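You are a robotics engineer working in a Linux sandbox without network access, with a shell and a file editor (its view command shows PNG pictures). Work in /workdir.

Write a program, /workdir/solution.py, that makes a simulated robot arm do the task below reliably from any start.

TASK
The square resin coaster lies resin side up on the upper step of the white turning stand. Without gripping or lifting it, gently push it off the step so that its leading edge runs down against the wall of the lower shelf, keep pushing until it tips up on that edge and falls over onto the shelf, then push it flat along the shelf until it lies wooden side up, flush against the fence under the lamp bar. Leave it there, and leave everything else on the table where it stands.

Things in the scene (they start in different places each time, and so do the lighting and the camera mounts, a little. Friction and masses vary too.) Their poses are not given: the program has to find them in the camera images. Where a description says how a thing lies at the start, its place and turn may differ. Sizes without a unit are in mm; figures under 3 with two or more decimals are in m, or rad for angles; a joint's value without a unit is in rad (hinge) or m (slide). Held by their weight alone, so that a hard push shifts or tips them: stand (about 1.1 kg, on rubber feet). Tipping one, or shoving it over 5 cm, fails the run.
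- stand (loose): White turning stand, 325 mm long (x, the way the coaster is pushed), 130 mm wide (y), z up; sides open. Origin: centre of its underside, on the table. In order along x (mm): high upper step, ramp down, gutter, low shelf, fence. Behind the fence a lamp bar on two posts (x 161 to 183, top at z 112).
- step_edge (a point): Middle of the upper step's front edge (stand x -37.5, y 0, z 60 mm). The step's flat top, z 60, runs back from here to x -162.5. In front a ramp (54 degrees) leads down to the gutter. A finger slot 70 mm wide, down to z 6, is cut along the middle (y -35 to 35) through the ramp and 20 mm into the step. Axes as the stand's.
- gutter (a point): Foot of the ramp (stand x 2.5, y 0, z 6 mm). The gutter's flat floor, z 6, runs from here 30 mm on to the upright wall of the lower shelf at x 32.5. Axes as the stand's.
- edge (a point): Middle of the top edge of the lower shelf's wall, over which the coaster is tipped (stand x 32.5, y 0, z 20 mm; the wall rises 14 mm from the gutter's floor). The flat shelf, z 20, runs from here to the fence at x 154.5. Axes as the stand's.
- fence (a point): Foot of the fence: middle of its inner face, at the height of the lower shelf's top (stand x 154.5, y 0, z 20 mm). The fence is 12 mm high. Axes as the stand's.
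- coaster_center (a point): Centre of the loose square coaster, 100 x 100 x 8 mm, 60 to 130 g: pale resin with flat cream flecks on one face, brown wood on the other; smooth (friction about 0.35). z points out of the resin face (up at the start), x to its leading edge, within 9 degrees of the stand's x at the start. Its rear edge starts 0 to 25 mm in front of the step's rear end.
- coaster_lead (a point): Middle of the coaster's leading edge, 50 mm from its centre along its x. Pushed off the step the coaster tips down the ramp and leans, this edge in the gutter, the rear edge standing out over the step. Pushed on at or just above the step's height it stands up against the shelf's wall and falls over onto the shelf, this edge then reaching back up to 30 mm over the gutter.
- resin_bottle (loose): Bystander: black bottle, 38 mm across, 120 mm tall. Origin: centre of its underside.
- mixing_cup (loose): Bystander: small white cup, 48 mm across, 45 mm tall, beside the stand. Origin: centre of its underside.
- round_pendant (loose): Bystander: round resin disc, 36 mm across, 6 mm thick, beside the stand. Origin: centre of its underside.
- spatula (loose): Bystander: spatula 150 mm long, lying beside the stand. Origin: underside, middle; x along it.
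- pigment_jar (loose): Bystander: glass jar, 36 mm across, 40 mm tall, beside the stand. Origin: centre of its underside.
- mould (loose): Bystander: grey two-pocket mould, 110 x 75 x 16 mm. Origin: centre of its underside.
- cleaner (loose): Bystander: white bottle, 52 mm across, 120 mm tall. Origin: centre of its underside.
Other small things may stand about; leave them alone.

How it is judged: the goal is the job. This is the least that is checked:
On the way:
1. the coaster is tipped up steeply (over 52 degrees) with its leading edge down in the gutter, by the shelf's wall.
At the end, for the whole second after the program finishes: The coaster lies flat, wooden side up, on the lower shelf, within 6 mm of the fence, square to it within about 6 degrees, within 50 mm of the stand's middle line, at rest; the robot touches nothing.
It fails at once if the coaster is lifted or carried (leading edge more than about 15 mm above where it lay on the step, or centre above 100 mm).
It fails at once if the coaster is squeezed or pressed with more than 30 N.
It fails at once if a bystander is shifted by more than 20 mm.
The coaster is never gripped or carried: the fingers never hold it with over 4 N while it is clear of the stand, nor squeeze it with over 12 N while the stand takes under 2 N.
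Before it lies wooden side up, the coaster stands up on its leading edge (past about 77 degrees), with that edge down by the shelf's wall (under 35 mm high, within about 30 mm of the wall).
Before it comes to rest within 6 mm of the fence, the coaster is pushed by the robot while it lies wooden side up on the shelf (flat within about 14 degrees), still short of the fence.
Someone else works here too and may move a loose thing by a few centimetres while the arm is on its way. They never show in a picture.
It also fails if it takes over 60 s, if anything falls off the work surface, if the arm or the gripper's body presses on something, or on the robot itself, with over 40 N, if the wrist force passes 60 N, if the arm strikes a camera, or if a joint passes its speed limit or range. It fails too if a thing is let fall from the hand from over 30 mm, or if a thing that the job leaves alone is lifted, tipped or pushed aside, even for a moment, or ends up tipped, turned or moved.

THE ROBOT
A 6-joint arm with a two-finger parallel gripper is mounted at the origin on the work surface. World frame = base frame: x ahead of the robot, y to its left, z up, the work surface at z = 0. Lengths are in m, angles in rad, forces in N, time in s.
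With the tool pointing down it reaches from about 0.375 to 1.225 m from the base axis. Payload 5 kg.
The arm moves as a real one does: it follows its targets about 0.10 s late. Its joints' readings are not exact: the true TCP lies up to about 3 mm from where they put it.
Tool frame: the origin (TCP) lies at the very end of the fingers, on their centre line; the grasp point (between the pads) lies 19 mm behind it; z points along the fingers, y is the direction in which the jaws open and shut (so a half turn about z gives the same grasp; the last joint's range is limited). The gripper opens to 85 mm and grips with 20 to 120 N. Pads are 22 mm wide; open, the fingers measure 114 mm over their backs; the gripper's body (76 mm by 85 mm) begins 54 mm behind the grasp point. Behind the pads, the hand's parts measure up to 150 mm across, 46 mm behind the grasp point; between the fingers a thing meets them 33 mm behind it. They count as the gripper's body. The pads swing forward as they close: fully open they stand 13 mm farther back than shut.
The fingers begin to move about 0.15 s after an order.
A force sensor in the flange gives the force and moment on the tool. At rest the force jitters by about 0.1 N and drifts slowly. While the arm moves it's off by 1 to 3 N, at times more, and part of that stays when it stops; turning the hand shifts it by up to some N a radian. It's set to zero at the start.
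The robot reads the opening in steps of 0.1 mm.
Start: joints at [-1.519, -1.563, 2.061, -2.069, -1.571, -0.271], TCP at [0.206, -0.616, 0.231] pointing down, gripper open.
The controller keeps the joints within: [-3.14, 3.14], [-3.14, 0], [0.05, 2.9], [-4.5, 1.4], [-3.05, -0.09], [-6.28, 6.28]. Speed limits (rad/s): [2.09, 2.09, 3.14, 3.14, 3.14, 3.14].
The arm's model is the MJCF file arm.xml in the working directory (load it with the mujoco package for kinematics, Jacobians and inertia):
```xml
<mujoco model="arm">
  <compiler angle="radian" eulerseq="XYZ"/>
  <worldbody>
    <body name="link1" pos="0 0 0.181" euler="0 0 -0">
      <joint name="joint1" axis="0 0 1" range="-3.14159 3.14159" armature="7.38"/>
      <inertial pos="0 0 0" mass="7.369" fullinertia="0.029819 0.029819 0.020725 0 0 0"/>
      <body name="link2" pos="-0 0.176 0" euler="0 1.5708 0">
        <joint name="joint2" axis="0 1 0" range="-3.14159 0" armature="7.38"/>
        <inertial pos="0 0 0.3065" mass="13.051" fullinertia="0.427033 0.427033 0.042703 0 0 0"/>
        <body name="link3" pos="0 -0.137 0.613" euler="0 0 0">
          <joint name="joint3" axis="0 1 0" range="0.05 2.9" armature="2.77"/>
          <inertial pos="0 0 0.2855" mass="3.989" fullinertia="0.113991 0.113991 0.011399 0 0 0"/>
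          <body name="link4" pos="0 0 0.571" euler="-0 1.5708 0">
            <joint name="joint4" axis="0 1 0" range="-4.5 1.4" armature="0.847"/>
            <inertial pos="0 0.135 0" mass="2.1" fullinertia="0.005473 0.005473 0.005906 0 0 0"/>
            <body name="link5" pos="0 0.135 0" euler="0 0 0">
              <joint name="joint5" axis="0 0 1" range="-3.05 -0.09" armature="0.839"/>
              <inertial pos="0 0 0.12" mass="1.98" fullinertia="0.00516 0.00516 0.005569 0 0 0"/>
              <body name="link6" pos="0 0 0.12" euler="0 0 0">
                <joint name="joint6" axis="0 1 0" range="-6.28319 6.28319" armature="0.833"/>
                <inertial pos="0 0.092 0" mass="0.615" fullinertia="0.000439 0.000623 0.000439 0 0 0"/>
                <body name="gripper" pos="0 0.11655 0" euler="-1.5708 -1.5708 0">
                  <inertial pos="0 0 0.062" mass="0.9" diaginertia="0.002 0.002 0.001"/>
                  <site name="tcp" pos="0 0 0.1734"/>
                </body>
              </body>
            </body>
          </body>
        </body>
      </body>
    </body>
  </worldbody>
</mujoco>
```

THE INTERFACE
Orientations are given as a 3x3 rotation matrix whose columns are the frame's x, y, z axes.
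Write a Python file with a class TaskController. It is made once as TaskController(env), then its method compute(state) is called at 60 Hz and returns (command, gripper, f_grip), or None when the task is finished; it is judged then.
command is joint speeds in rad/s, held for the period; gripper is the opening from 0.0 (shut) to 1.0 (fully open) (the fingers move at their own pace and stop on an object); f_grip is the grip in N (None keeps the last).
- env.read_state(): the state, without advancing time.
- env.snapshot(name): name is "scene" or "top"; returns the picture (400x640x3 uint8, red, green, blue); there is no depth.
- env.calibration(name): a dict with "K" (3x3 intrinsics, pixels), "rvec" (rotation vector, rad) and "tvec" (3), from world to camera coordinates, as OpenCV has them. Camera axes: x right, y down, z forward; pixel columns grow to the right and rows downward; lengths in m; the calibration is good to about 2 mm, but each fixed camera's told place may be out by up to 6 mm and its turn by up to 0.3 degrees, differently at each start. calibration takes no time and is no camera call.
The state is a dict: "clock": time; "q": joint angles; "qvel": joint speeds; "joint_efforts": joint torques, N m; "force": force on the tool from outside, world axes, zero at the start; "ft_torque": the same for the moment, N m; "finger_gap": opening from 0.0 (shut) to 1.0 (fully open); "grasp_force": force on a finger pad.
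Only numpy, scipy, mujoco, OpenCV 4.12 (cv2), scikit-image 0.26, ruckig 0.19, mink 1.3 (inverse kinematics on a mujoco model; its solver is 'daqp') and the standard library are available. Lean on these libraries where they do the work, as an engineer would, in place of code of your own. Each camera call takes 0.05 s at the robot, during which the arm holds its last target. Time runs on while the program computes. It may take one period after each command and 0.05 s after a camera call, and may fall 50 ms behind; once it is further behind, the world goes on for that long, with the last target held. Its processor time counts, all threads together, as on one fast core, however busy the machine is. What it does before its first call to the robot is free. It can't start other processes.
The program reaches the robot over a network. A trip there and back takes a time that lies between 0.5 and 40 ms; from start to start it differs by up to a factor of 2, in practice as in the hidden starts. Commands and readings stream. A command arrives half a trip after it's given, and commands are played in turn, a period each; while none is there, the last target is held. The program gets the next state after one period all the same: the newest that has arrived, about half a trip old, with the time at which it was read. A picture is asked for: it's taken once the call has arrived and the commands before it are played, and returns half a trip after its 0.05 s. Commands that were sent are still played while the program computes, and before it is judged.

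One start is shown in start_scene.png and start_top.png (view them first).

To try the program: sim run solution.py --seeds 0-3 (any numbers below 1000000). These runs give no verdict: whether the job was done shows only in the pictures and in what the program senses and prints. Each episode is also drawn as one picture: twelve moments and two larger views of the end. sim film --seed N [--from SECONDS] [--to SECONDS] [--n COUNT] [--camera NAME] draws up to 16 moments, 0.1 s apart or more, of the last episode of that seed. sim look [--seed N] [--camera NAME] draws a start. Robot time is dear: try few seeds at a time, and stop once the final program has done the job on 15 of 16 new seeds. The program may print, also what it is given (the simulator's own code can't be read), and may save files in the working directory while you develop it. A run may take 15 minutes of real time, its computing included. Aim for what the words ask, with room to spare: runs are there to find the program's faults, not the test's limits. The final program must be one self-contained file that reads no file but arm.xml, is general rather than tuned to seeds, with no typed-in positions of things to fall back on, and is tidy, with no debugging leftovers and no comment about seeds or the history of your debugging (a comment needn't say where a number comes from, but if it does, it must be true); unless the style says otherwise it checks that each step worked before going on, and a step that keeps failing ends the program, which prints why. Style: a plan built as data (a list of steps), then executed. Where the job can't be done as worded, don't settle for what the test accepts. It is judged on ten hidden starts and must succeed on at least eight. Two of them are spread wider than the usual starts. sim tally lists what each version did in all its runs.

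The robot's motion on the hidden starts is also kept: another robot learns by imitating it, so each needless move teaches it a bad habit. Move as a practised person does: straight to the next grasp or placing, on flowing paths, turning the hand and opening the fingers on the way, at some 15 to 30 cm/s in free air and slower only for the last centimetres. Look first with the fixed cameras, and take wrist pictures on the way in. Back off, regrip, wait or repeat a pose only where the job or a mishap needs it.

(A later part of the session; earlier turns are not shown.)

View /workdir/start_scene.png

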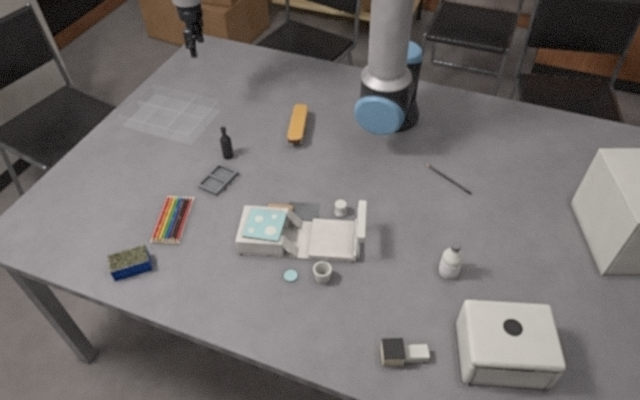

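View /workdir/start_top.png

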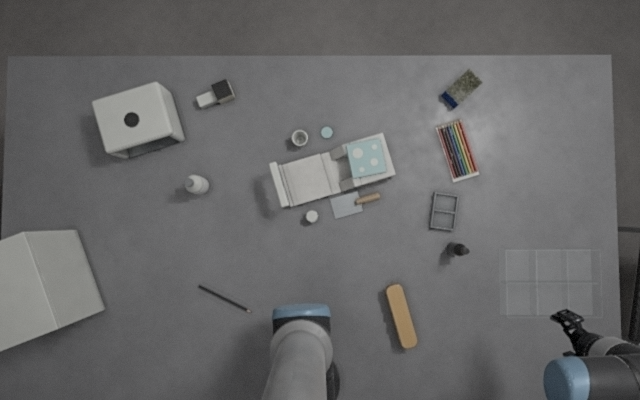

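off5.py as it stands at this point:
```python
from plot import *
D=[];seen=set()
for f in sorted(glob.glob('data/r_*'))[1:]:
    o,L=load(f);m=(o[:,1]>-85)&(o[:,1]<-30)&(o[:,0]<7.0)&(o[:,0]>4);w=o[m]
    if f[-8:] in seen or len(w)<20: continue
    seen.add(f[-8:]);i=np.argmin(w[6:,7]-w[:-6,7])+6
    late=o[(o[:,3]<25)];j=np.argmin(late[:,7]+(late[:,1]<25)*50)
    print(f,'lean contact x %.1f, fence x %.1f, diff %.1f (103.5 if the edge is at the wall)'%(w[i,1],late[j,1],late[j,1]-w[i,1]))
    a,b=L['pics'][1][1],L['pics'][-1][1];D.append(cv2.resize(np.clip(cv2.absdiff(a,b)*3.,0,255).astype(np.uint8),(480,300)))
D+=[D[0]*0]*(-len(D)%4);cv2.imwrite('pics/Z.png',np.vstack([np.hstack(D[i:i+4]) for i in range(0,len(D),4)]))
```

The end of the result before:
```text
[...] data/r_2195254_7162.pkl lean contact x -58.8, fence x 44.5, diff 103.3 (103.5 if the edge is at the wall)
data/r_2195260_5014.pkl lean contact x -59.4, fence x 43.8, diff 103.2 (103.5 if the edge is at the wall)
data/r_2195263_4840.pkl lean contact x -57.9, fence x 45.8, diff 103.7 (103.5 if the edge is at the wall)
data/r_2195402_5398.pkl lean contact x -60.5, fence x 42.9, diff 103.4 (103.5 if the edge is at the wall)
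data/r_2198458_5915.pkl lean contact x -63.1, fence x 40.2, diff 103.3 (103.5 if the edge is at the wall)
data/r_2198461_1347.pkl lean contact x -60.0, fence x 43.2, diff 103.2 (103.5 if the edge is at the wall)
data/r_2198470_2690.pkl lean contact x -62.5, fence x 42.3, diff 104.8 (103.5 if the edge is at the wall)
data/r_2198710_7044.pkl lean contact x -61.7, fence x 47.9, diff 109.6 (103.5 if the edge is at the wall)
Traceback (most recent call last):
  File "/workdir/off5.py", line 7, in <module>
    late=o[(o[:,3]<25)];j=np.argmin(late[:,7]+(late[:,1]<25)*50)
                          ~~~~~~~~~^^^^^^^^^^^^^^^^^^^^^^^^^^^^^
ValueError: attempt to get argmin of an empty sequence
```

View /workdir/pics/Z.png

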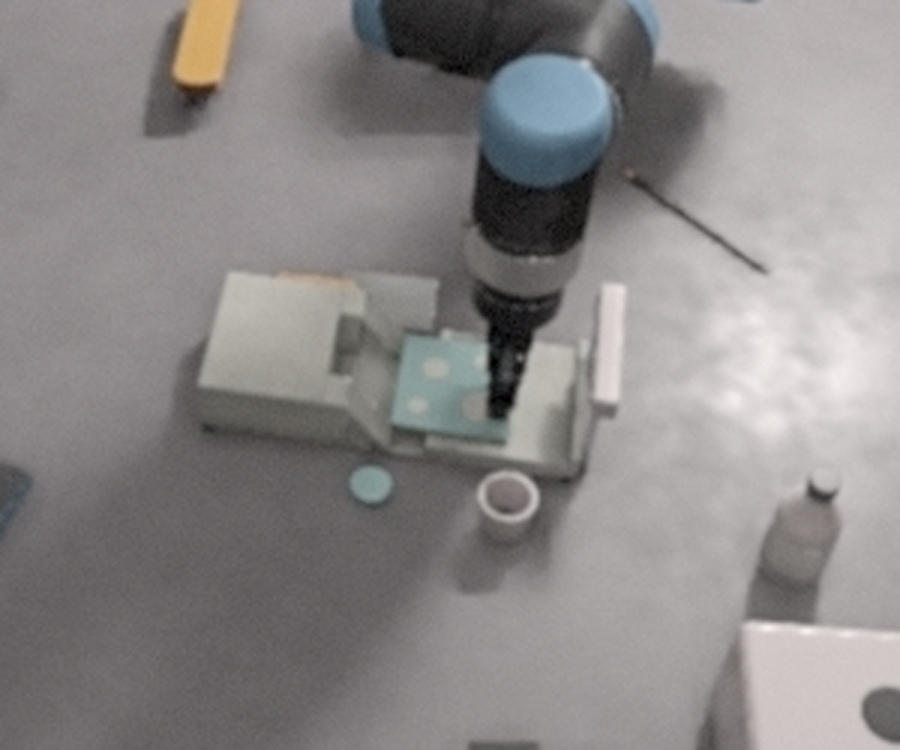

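```bash
cd /workdir; sed -i 's/if f\[-8:\] in seen or len(w)<20/if f[-8:] in seen or len(w)<20 or o[:,3].min()>25/' off5.py; python off5.py | tail -3; sim run solution.py --seeds 500-507
```

View /workdir/pics/Z.png

```text
data/r_2198710_7044.pkl lean contact x -61.7, fence x 47.9, diff 109.6 (103.5 if the edge is at the wall)
data/r_2199331_5455.pkl lean contact x -54.4, fence x 47.9, diff 102.3 (103.5 if the edge is at the wall)
data/r_2200560_4449.pkl lean contact x -56.4, fence x 70.9, diff 127.3 (103.5 if the edge is at the wall)
seed 500: ran (12.11 s, 0.34 s of it while the program computed)
  peaks (forces smoothed over 0.04 s; joint_speed as a share of its limit): {'wrist_N': 3.76, 'joint_speed': 0.26}
  printed:
    Done: the coaster lies wooden side up against the fence.
seed 501: ran (11.89 s, 0.23 s of it while the program computed)
  peaks (forces smoothed over 0.04 s; joint_speed as a share of its limit): {'wrist_N': 4.16, 'joint_speed': 0.26}
  printed:
    Done: the coaster lies wooden side up against the fence.
seed 502: ran (12.58 s, 0.42 s of it while the program computed)
  peaks (forces smoothed over 0.04 s; joint_speed as a share of its limit): {'wrist_N': 4.09, 'joint_speed': 0.26}
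  printed:
    Done: the coaster lies wooden side up against the fence.
seed 503: ran (12.25 s, 0.46 s of it while the program computed)
  peaks (forces smoothed over 0.04 s; joint_speed as a share of its limit): {'wrist_N': 3.96, 'joint_speed': 0.24}
  printed:
    Done: the coaster lies wooden side up against the fence.
seed 504: ran (11.33 s, 0.2 s of it while the program computed)
  peaks (forces smoothed over 0.04 s; joint_speed as a share of its limit): {'wrist_N': 3.3, 'joint_speed': 0.24}
  printed:
    Done: the coaster lies wooden side up against the fence.
seed 505: ran (11.68 s, 0.21 s of it while the program computed)
  peaks (forces smoothed over 0.04 s; joint_speed as a share of its limit): {'wrist_N': 3.96, 'joint_speed': 0.25}
  printed:
    Done: the coaster lies wooden side up against the fence.
seed 506: ran (12.16 s, 0.17 s of it while the program computed)
  peaks (forces smoothed over 0.04 s; joint_speed as a share of its limit): {'wrist_N': 4.5, 'joint_speed': 0.29}
  printed:
    Done: the coaster lies wooden side up against the fence.
seed 507: ran (11.76 s, 0.21 s of it while the program computed)
  peaks (forces smoothed over 0.04 s; joint_speed as a share of its limit): {'wrist_N': 3.68, 'joint_speed': 0.28}
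  printed:
    Done: the coaster lies wooden side up against the fence.
seed 500 drawn, picture: /workdir/pics/film_38_500.png
seed 501 drawn, picture: /workdir/pics/film_38_501.png
seed 502 drawn, picture: /workdir/pics/film_38_502.png
seed 503 drawn, picture: /workdir/pics/film_38_503.png
seed 504 drawn, picture: /workdir/pics/film_38_504.png
seed 505 drawn, picture: /workdir/pics/film_38_505.png
seed 506 drawn, picture: /workdir/pics/film_38_506.png
seed 507 drawn, picture: /workdir/pics/film_38_507.png
8 run
```

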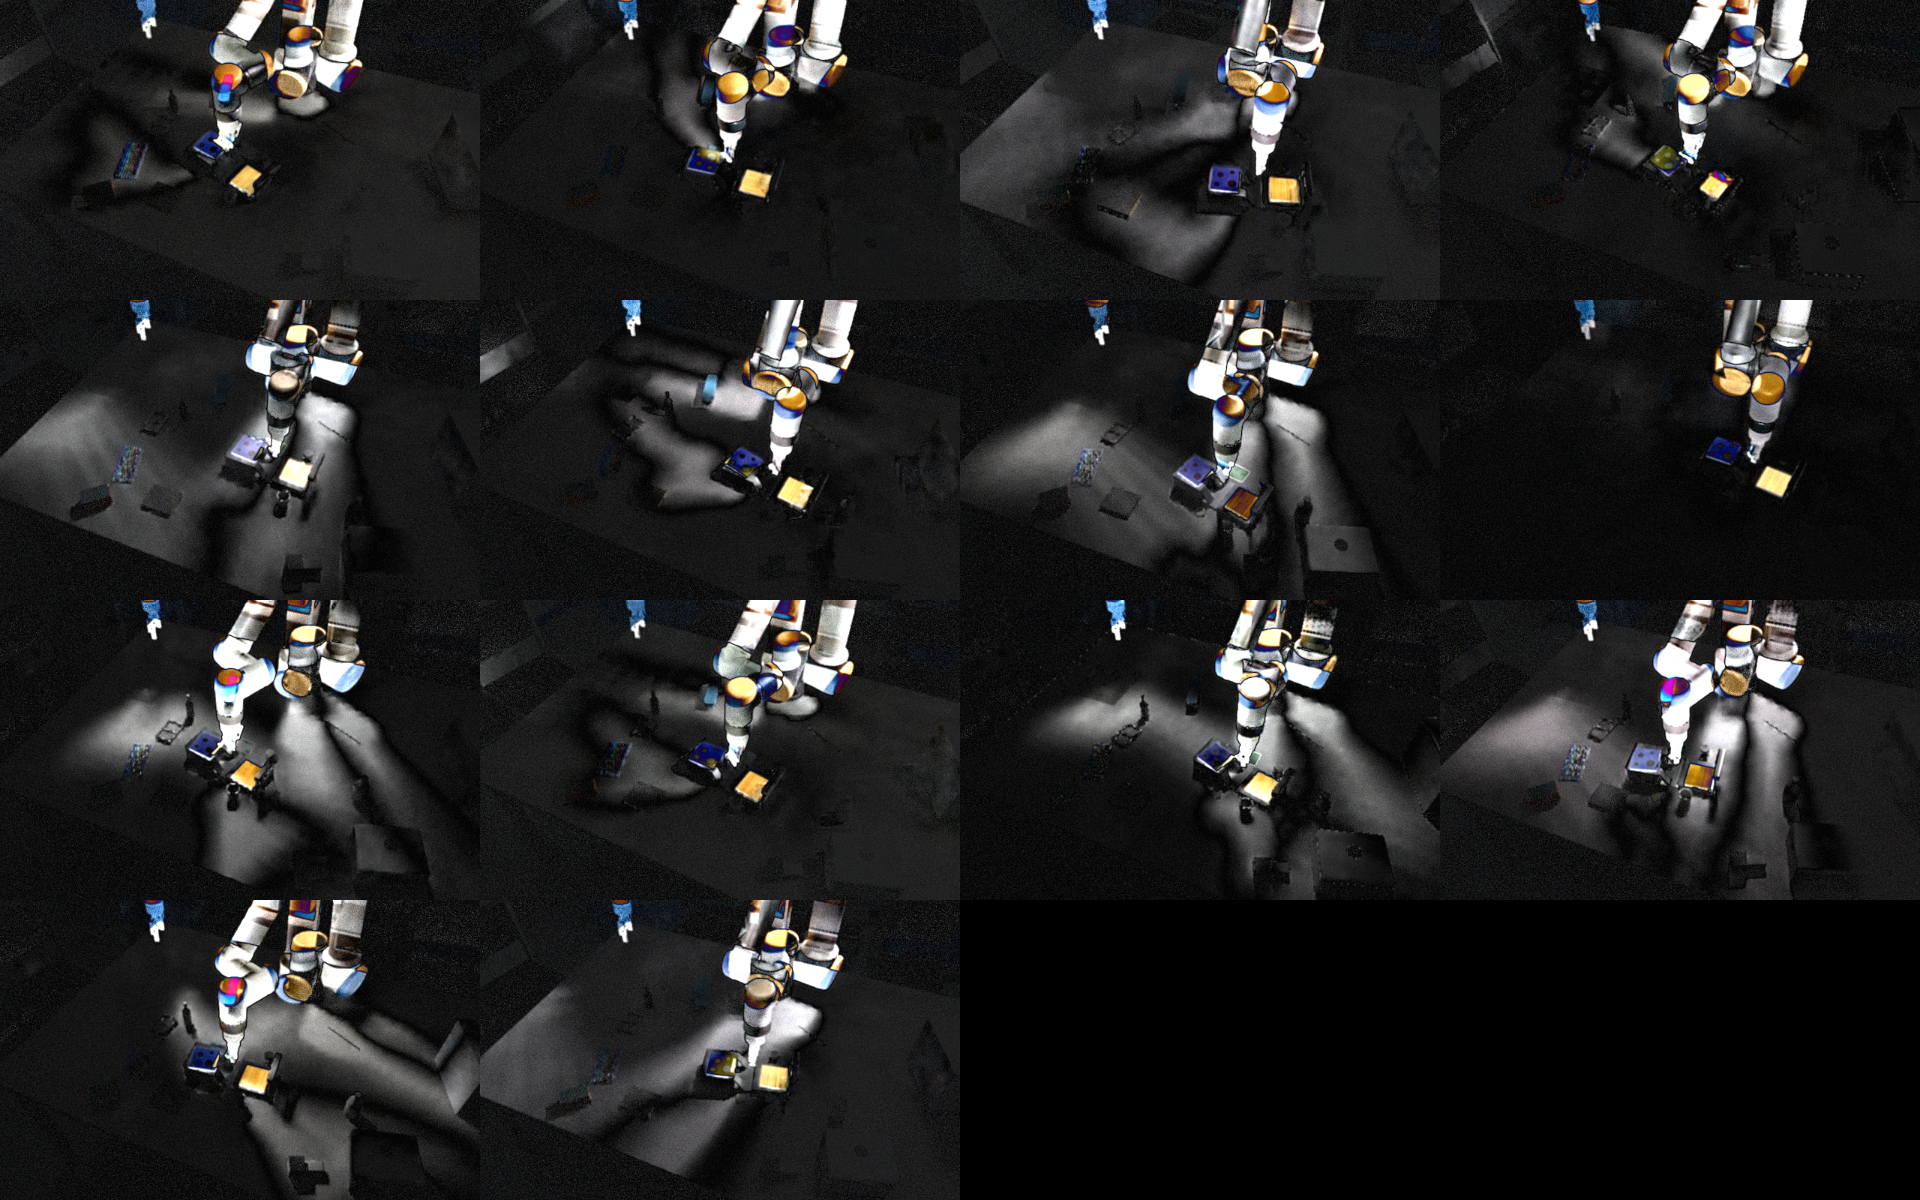

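```bash
cd /workdir; sim run solution.py --seeds 508-515 | grep -v drawn; python - <<'E'
import cv2,glob,numpy as np
L=[]
for s in range(500,516):
    im=cv2.imread(glob.glob(f'pics/film_*_{s}.png')[0]);sc=im[675:,600:].astype(int)
    w=cv2.blur(((sc[...,2]-sc[...,0]>35)&(sc[...,2]>90)).astype(np.float32),(31,31));w[:190]=0;w[:,:220]=0
    y,x=np.unravel_index(w.argmax(),w.shape)
    c=cv2.resize(im[675+y-65:675+y+55,600+x-105:600+x+55],None,fx=3,fy=3,interpolation=cv2.INTER_CUBIC);cv2.putText(c,str(s),(5,20),0,.7,(0,255,255),2);L.append(c)
cv2.imwrite('pics/Z.png',np.vstack([np.hstack(L[i:i+4]) for i in range(0,16,4)]))
E
sim tally; awk 'length>120' solution.py; python -m pyflakes solution.py 2>&1 | head
```

View /workdir/pics/Z.png

```text
seed 508: ran (12.0 s, 0.27 s of it while the program computed)
  peaks (forces smoothed over 0.04 s; joint_speed as a share of its limit): {'wrist_N': 3.69, 'joint_speed': 0.3}
  printed:
    Done: the coaster lies wooden side up against the fence.
seed 509: ran (12.48 s, 0.4 s of it while the program computed)
  peaks (forces smoothed over 0.04 s; joint_speed as a share of its limit): {'wrist_N': 3.7, 'joint_speed': 0.28}
  printed:
    Done: the coaster lies wooden side up against the fence.
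seed 510: ran (12.37 s, 0.25 s of it while the program computed)
  peaks (forces smoothed over 0.04 s; joint_speed as a share of its limit): {'wrist_N': 4.03, 'joint_speed': 0.25}
  printed:
    Done: the coaster lies wooden side up against the fence.
seed 511: ran (12.67 s, 0.24 s of it while the program computed)
  peaks (forces smoothed over 0.04 s; joint_speed as a share of its limit): {'wrist_N': 4.29, 'joint_speed': 0.23}
  printed:
    Done: the coaster lies wooden side up against the fence.
seed 512: ran (12.69 s, 0.17 s of it while the program computed)
  peaks (forces smoothed over 0.04 s; joint_speed as a share of its limit): {'wrist_N': 4.92, 'joint_speed': 0.3}
  printed:
    Done: the coaster lies wooden side up against the fence.
seed 513: ran (12.14 s, 0.21 s of it while the program computed)
  peaks (forces smoothed over 0.04 s; joint_speed as a share of its limit): {'wrist_N': 4.53, 'joint_speed': 0.27}
  printed:
    Done: the coaster lies wooden side up against the fence.
seed 514: ran (12.57 s, 0.18 s of it while the program computed)
  peaks (forces smoothed over 0.04 s; joint_speed as a share of its limit): {'wrist_N': 3.89, 'joint_speed': 0.26}
  printed:
    Done: the coaster lies wooden side up against the fence.
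seed 515: ran (12.5 s, 0.16 s of it while the program computed)
  peaks (forces smoothed over 0.04 s; joint_speed as a share of its limit): {'wrist_N': 4.31, 'joint_speed': 0.23}
  printed:
    Done: the coaster lies wooden side up against the fence.
8 run
versions 1-3: 13 runs
version 4, dev.py: 5 runs, on seeds 2,4-7; peak wrist force 10 N, highest fall 8 mm, largest shift of a thing to be left alone 0 mm
version 5, dev.py: 3 runs, on seeds 118-119,128; peak wrist force 4 N, highest fall 8 mm, largest shift of a thing to be left alone 0 mm
version 6, inj.py: 1 runs, on seeds 107; peak wrist force 5 N, highest fall 8 mm, largest shift of a thing to be left alone 0 mm
version 7, inj.py: 1 runs, on seeds 103; peak wrist force 4 N, highest fall 5 mm, largest shift of a thing to be left alone 0 mm
version 8, inj.py: 1 runs, on seeds 111; peak wrist force 4 N, highest fall 8 mm, largest shift of a thing to be left alone 0 mm
version 9, inj.py: 1 runs, on seeds 0; peak wrist force 4 N, highest fall 7 mm, largest shift of a thing to be left alone 0 mm
version 10, inj.py: 1 runs, on seeds 103; peak wrist force 64 N, highest fall 6 mm, largest shift of a thing to be left alone 0 mm
version 11, inj.py: 1 runs, on seeds 103; peak wrist force 5 N, highest fall 7 mm, largest shift of a thing to be left alone 0 mm
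version 12, dev.py: 1 runs, on seeds 103; peak wrist force 4 N, highest fall 7 mm, largest shift of a thing to be left alone 0 mm
version 13, inj.py: 1 runs, on seeds 103; peak wrist force 4 N, highest fall 5 mm, largest shift of a thing to be left alone 0 mm
version 14, inj.py: 1 runs, on seeds 103; peak wrist force 5 N, highest fall 7 mm, largest shift of a thing to be left alone 0 mm
version 15, solution.py as it stands: 16 runs, on seeds 500-515; peak wrist force 5 N, highest fall 9 mm, largest shift of a thing to be left alone 0 mm
```

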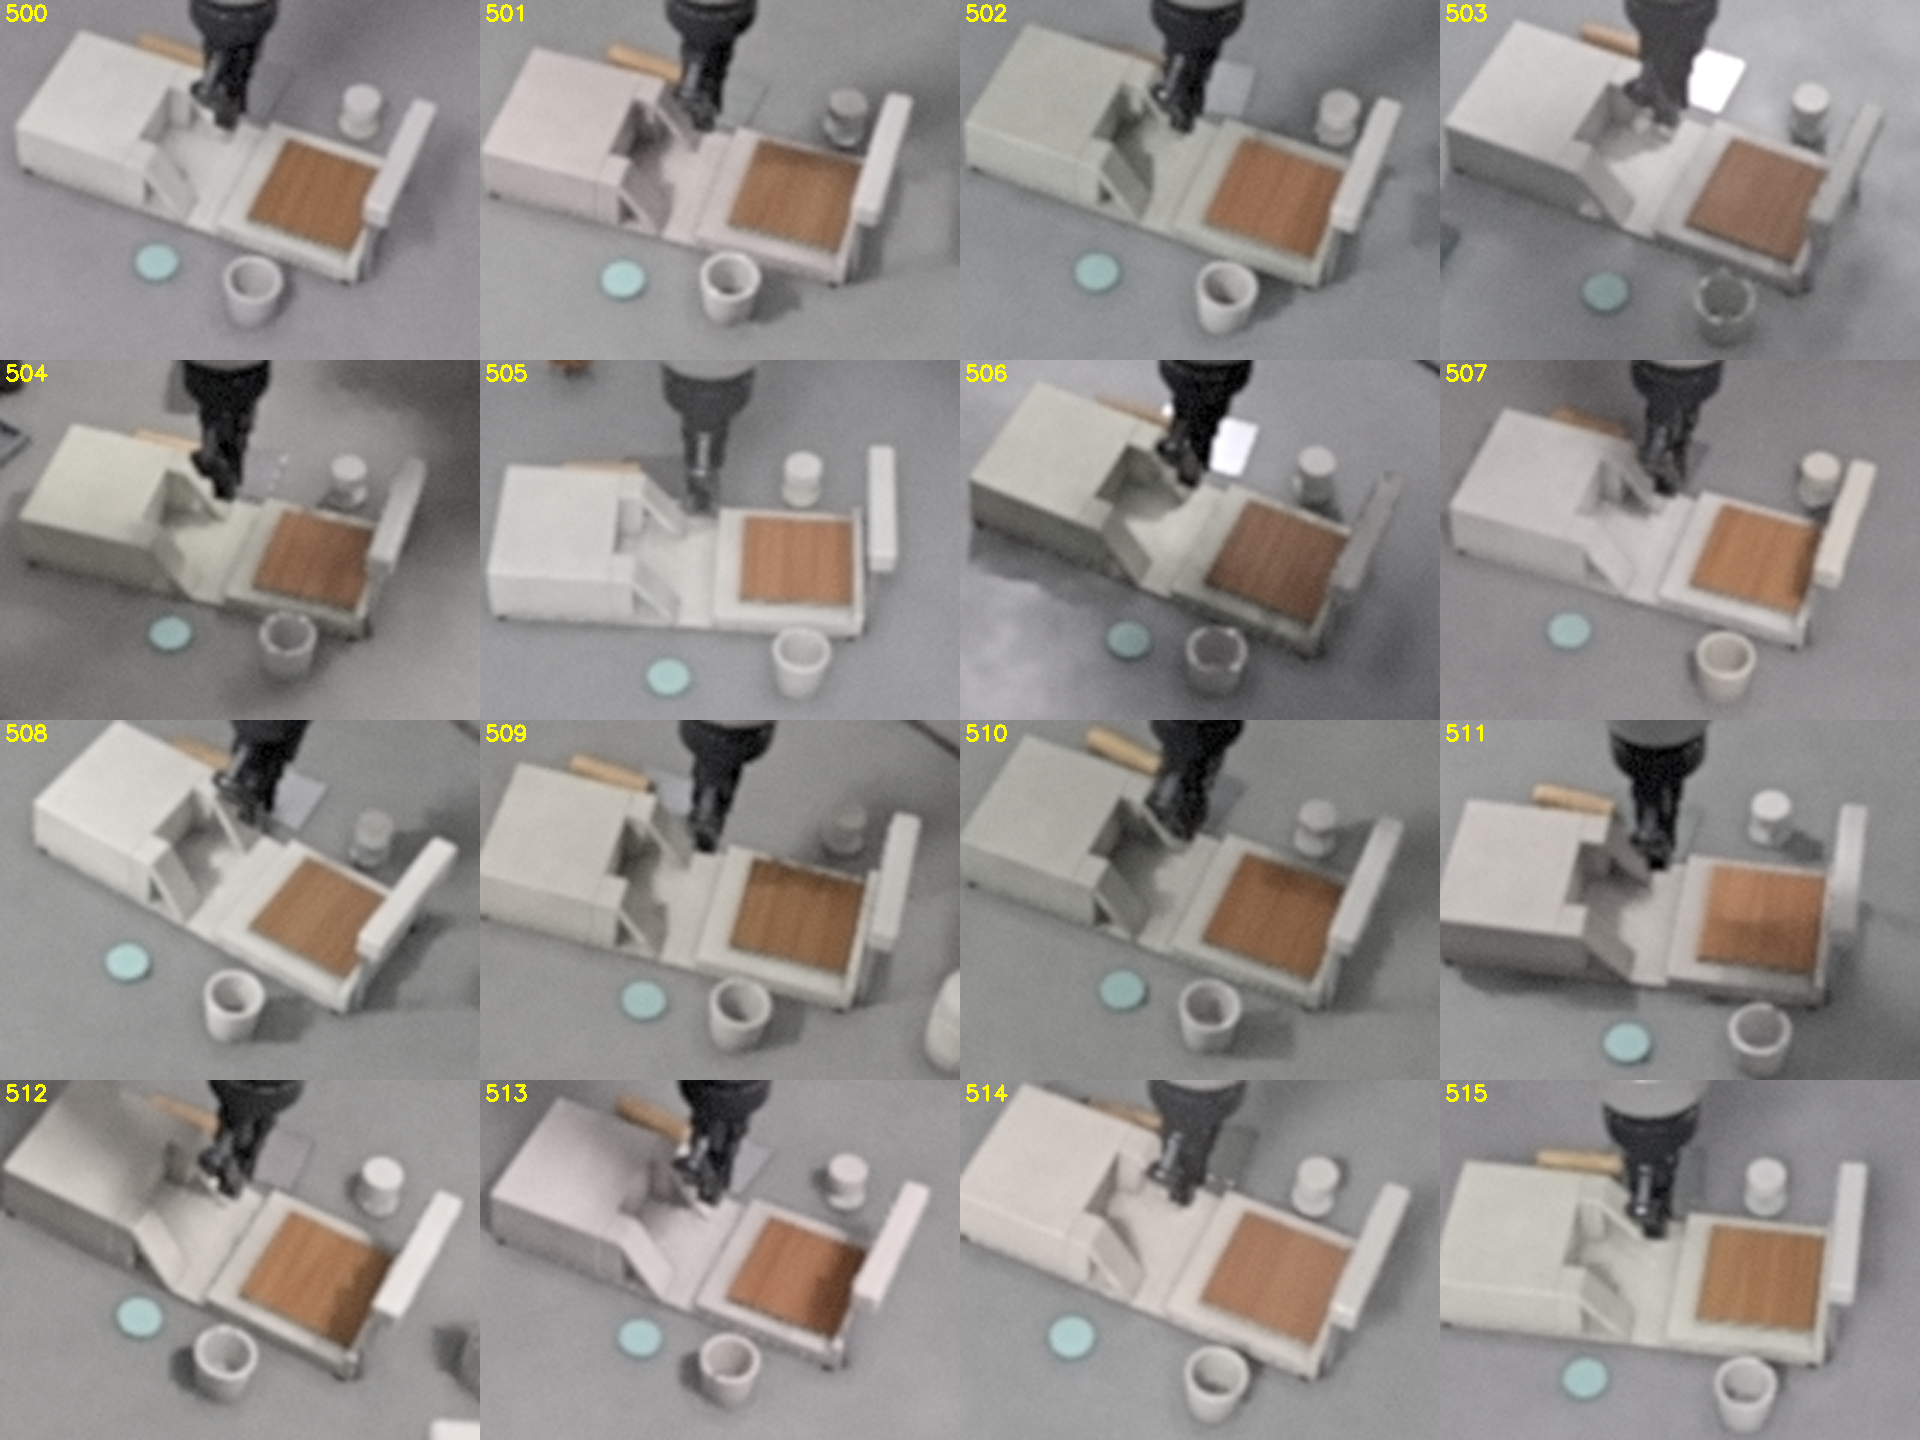

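```bash
cd /workdir; python - <<'E'
import cv2,glob,numpy as np
L=[]
for s in range(500,516):
    im=cv2.imread(glob.glob(f'pics/film_*_{s}.png')[0],0);a,b=im[:225,:300],im[450:675,900:]
    L.append(cv2.resize(np.dstack([a,a,b])[60:200,60:270],None,fx=2.2,fy=2.2,interpolation=cv2.INTER_CUBIC))
cv2.imwrite('pics/Z.png',np.vstack([np.hstack(L[i:i+4]) for i in range(0,16,4)]))
E
mkdir -p scratch; mv data looks dev.py inj.py hook.py probe.py grab.py per.py tp.py v.py v2.py off*.py mech.py m2.py fig.py plot.py scratch/; rm -rf __pycache__; ls
```

View /workdir/pics/Z.png

```text
arm.xml
pics
scratch
solution.py
start_scene.png
start_top.png
```

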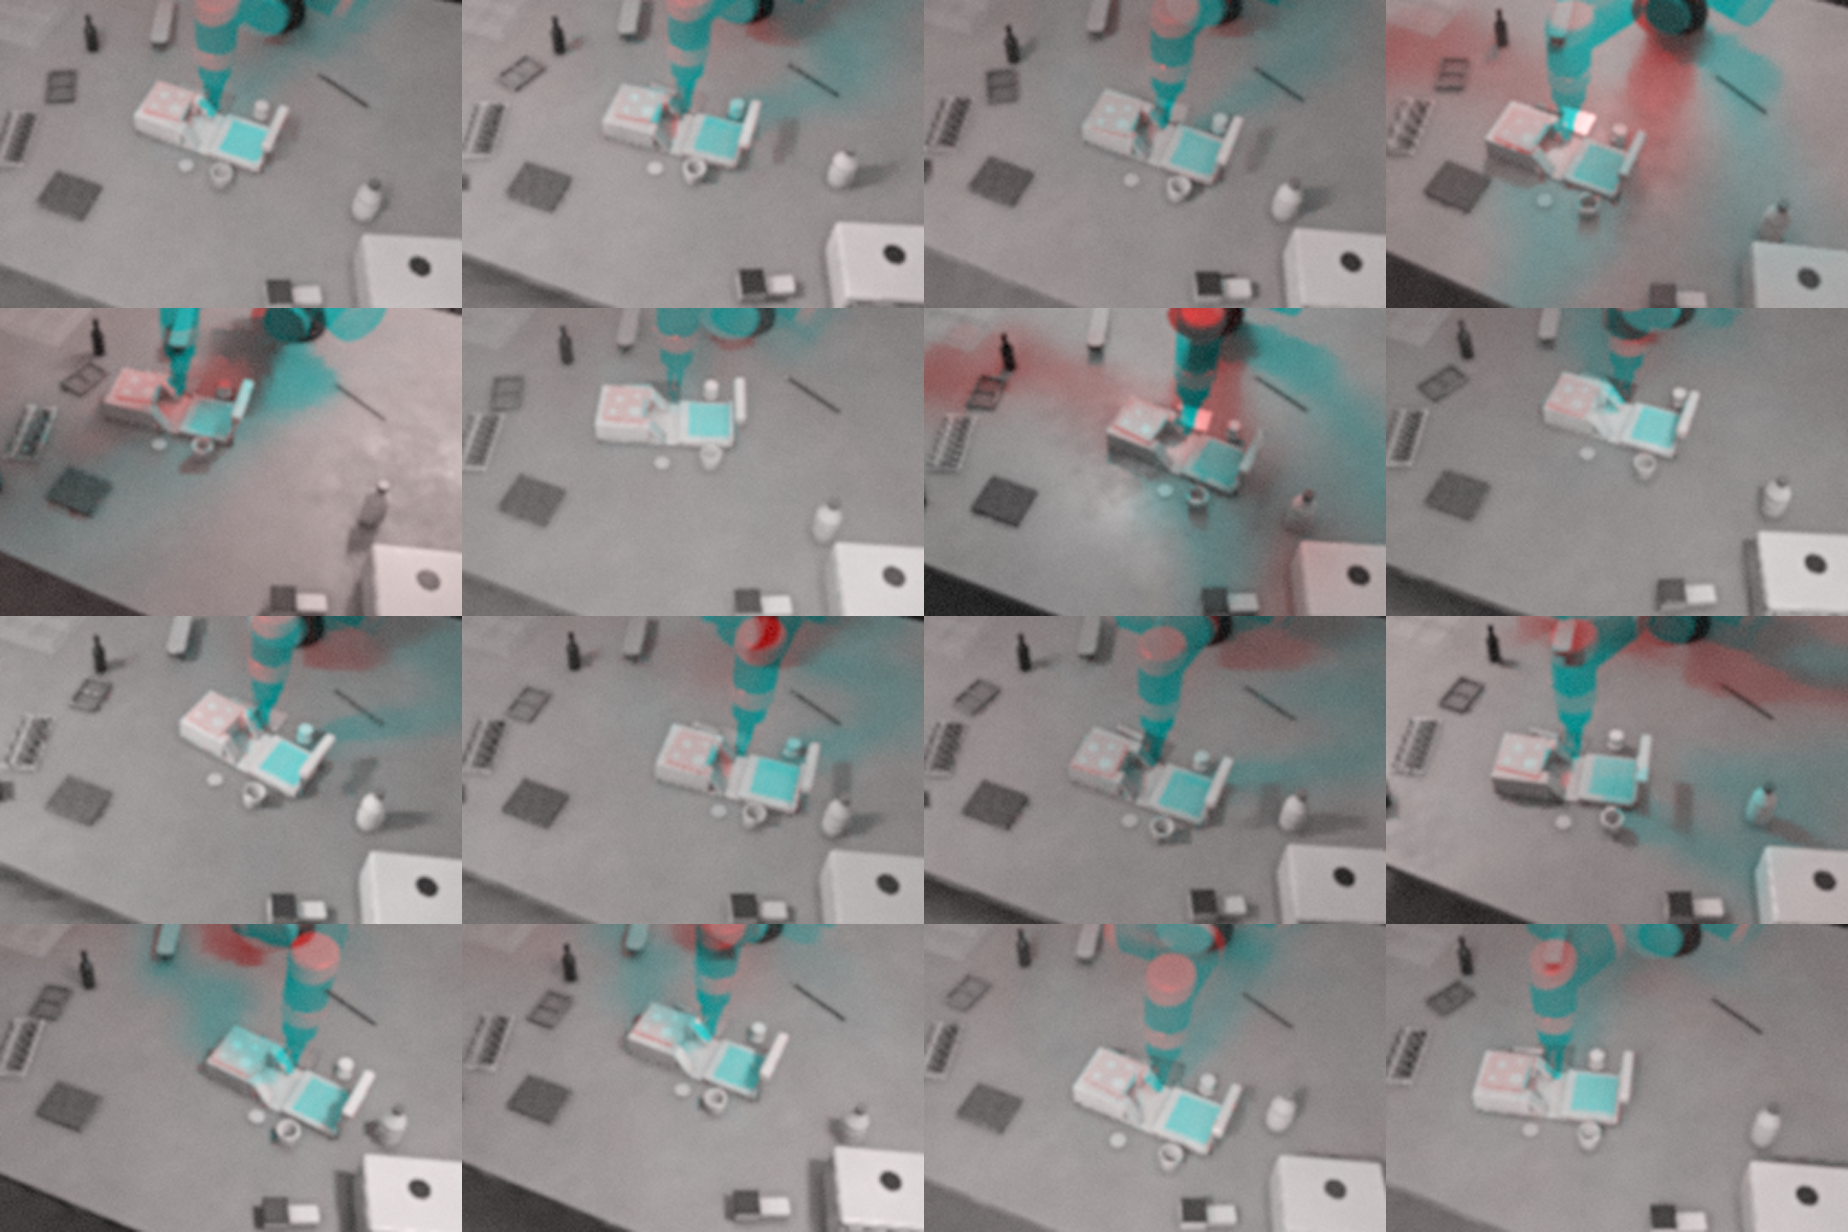

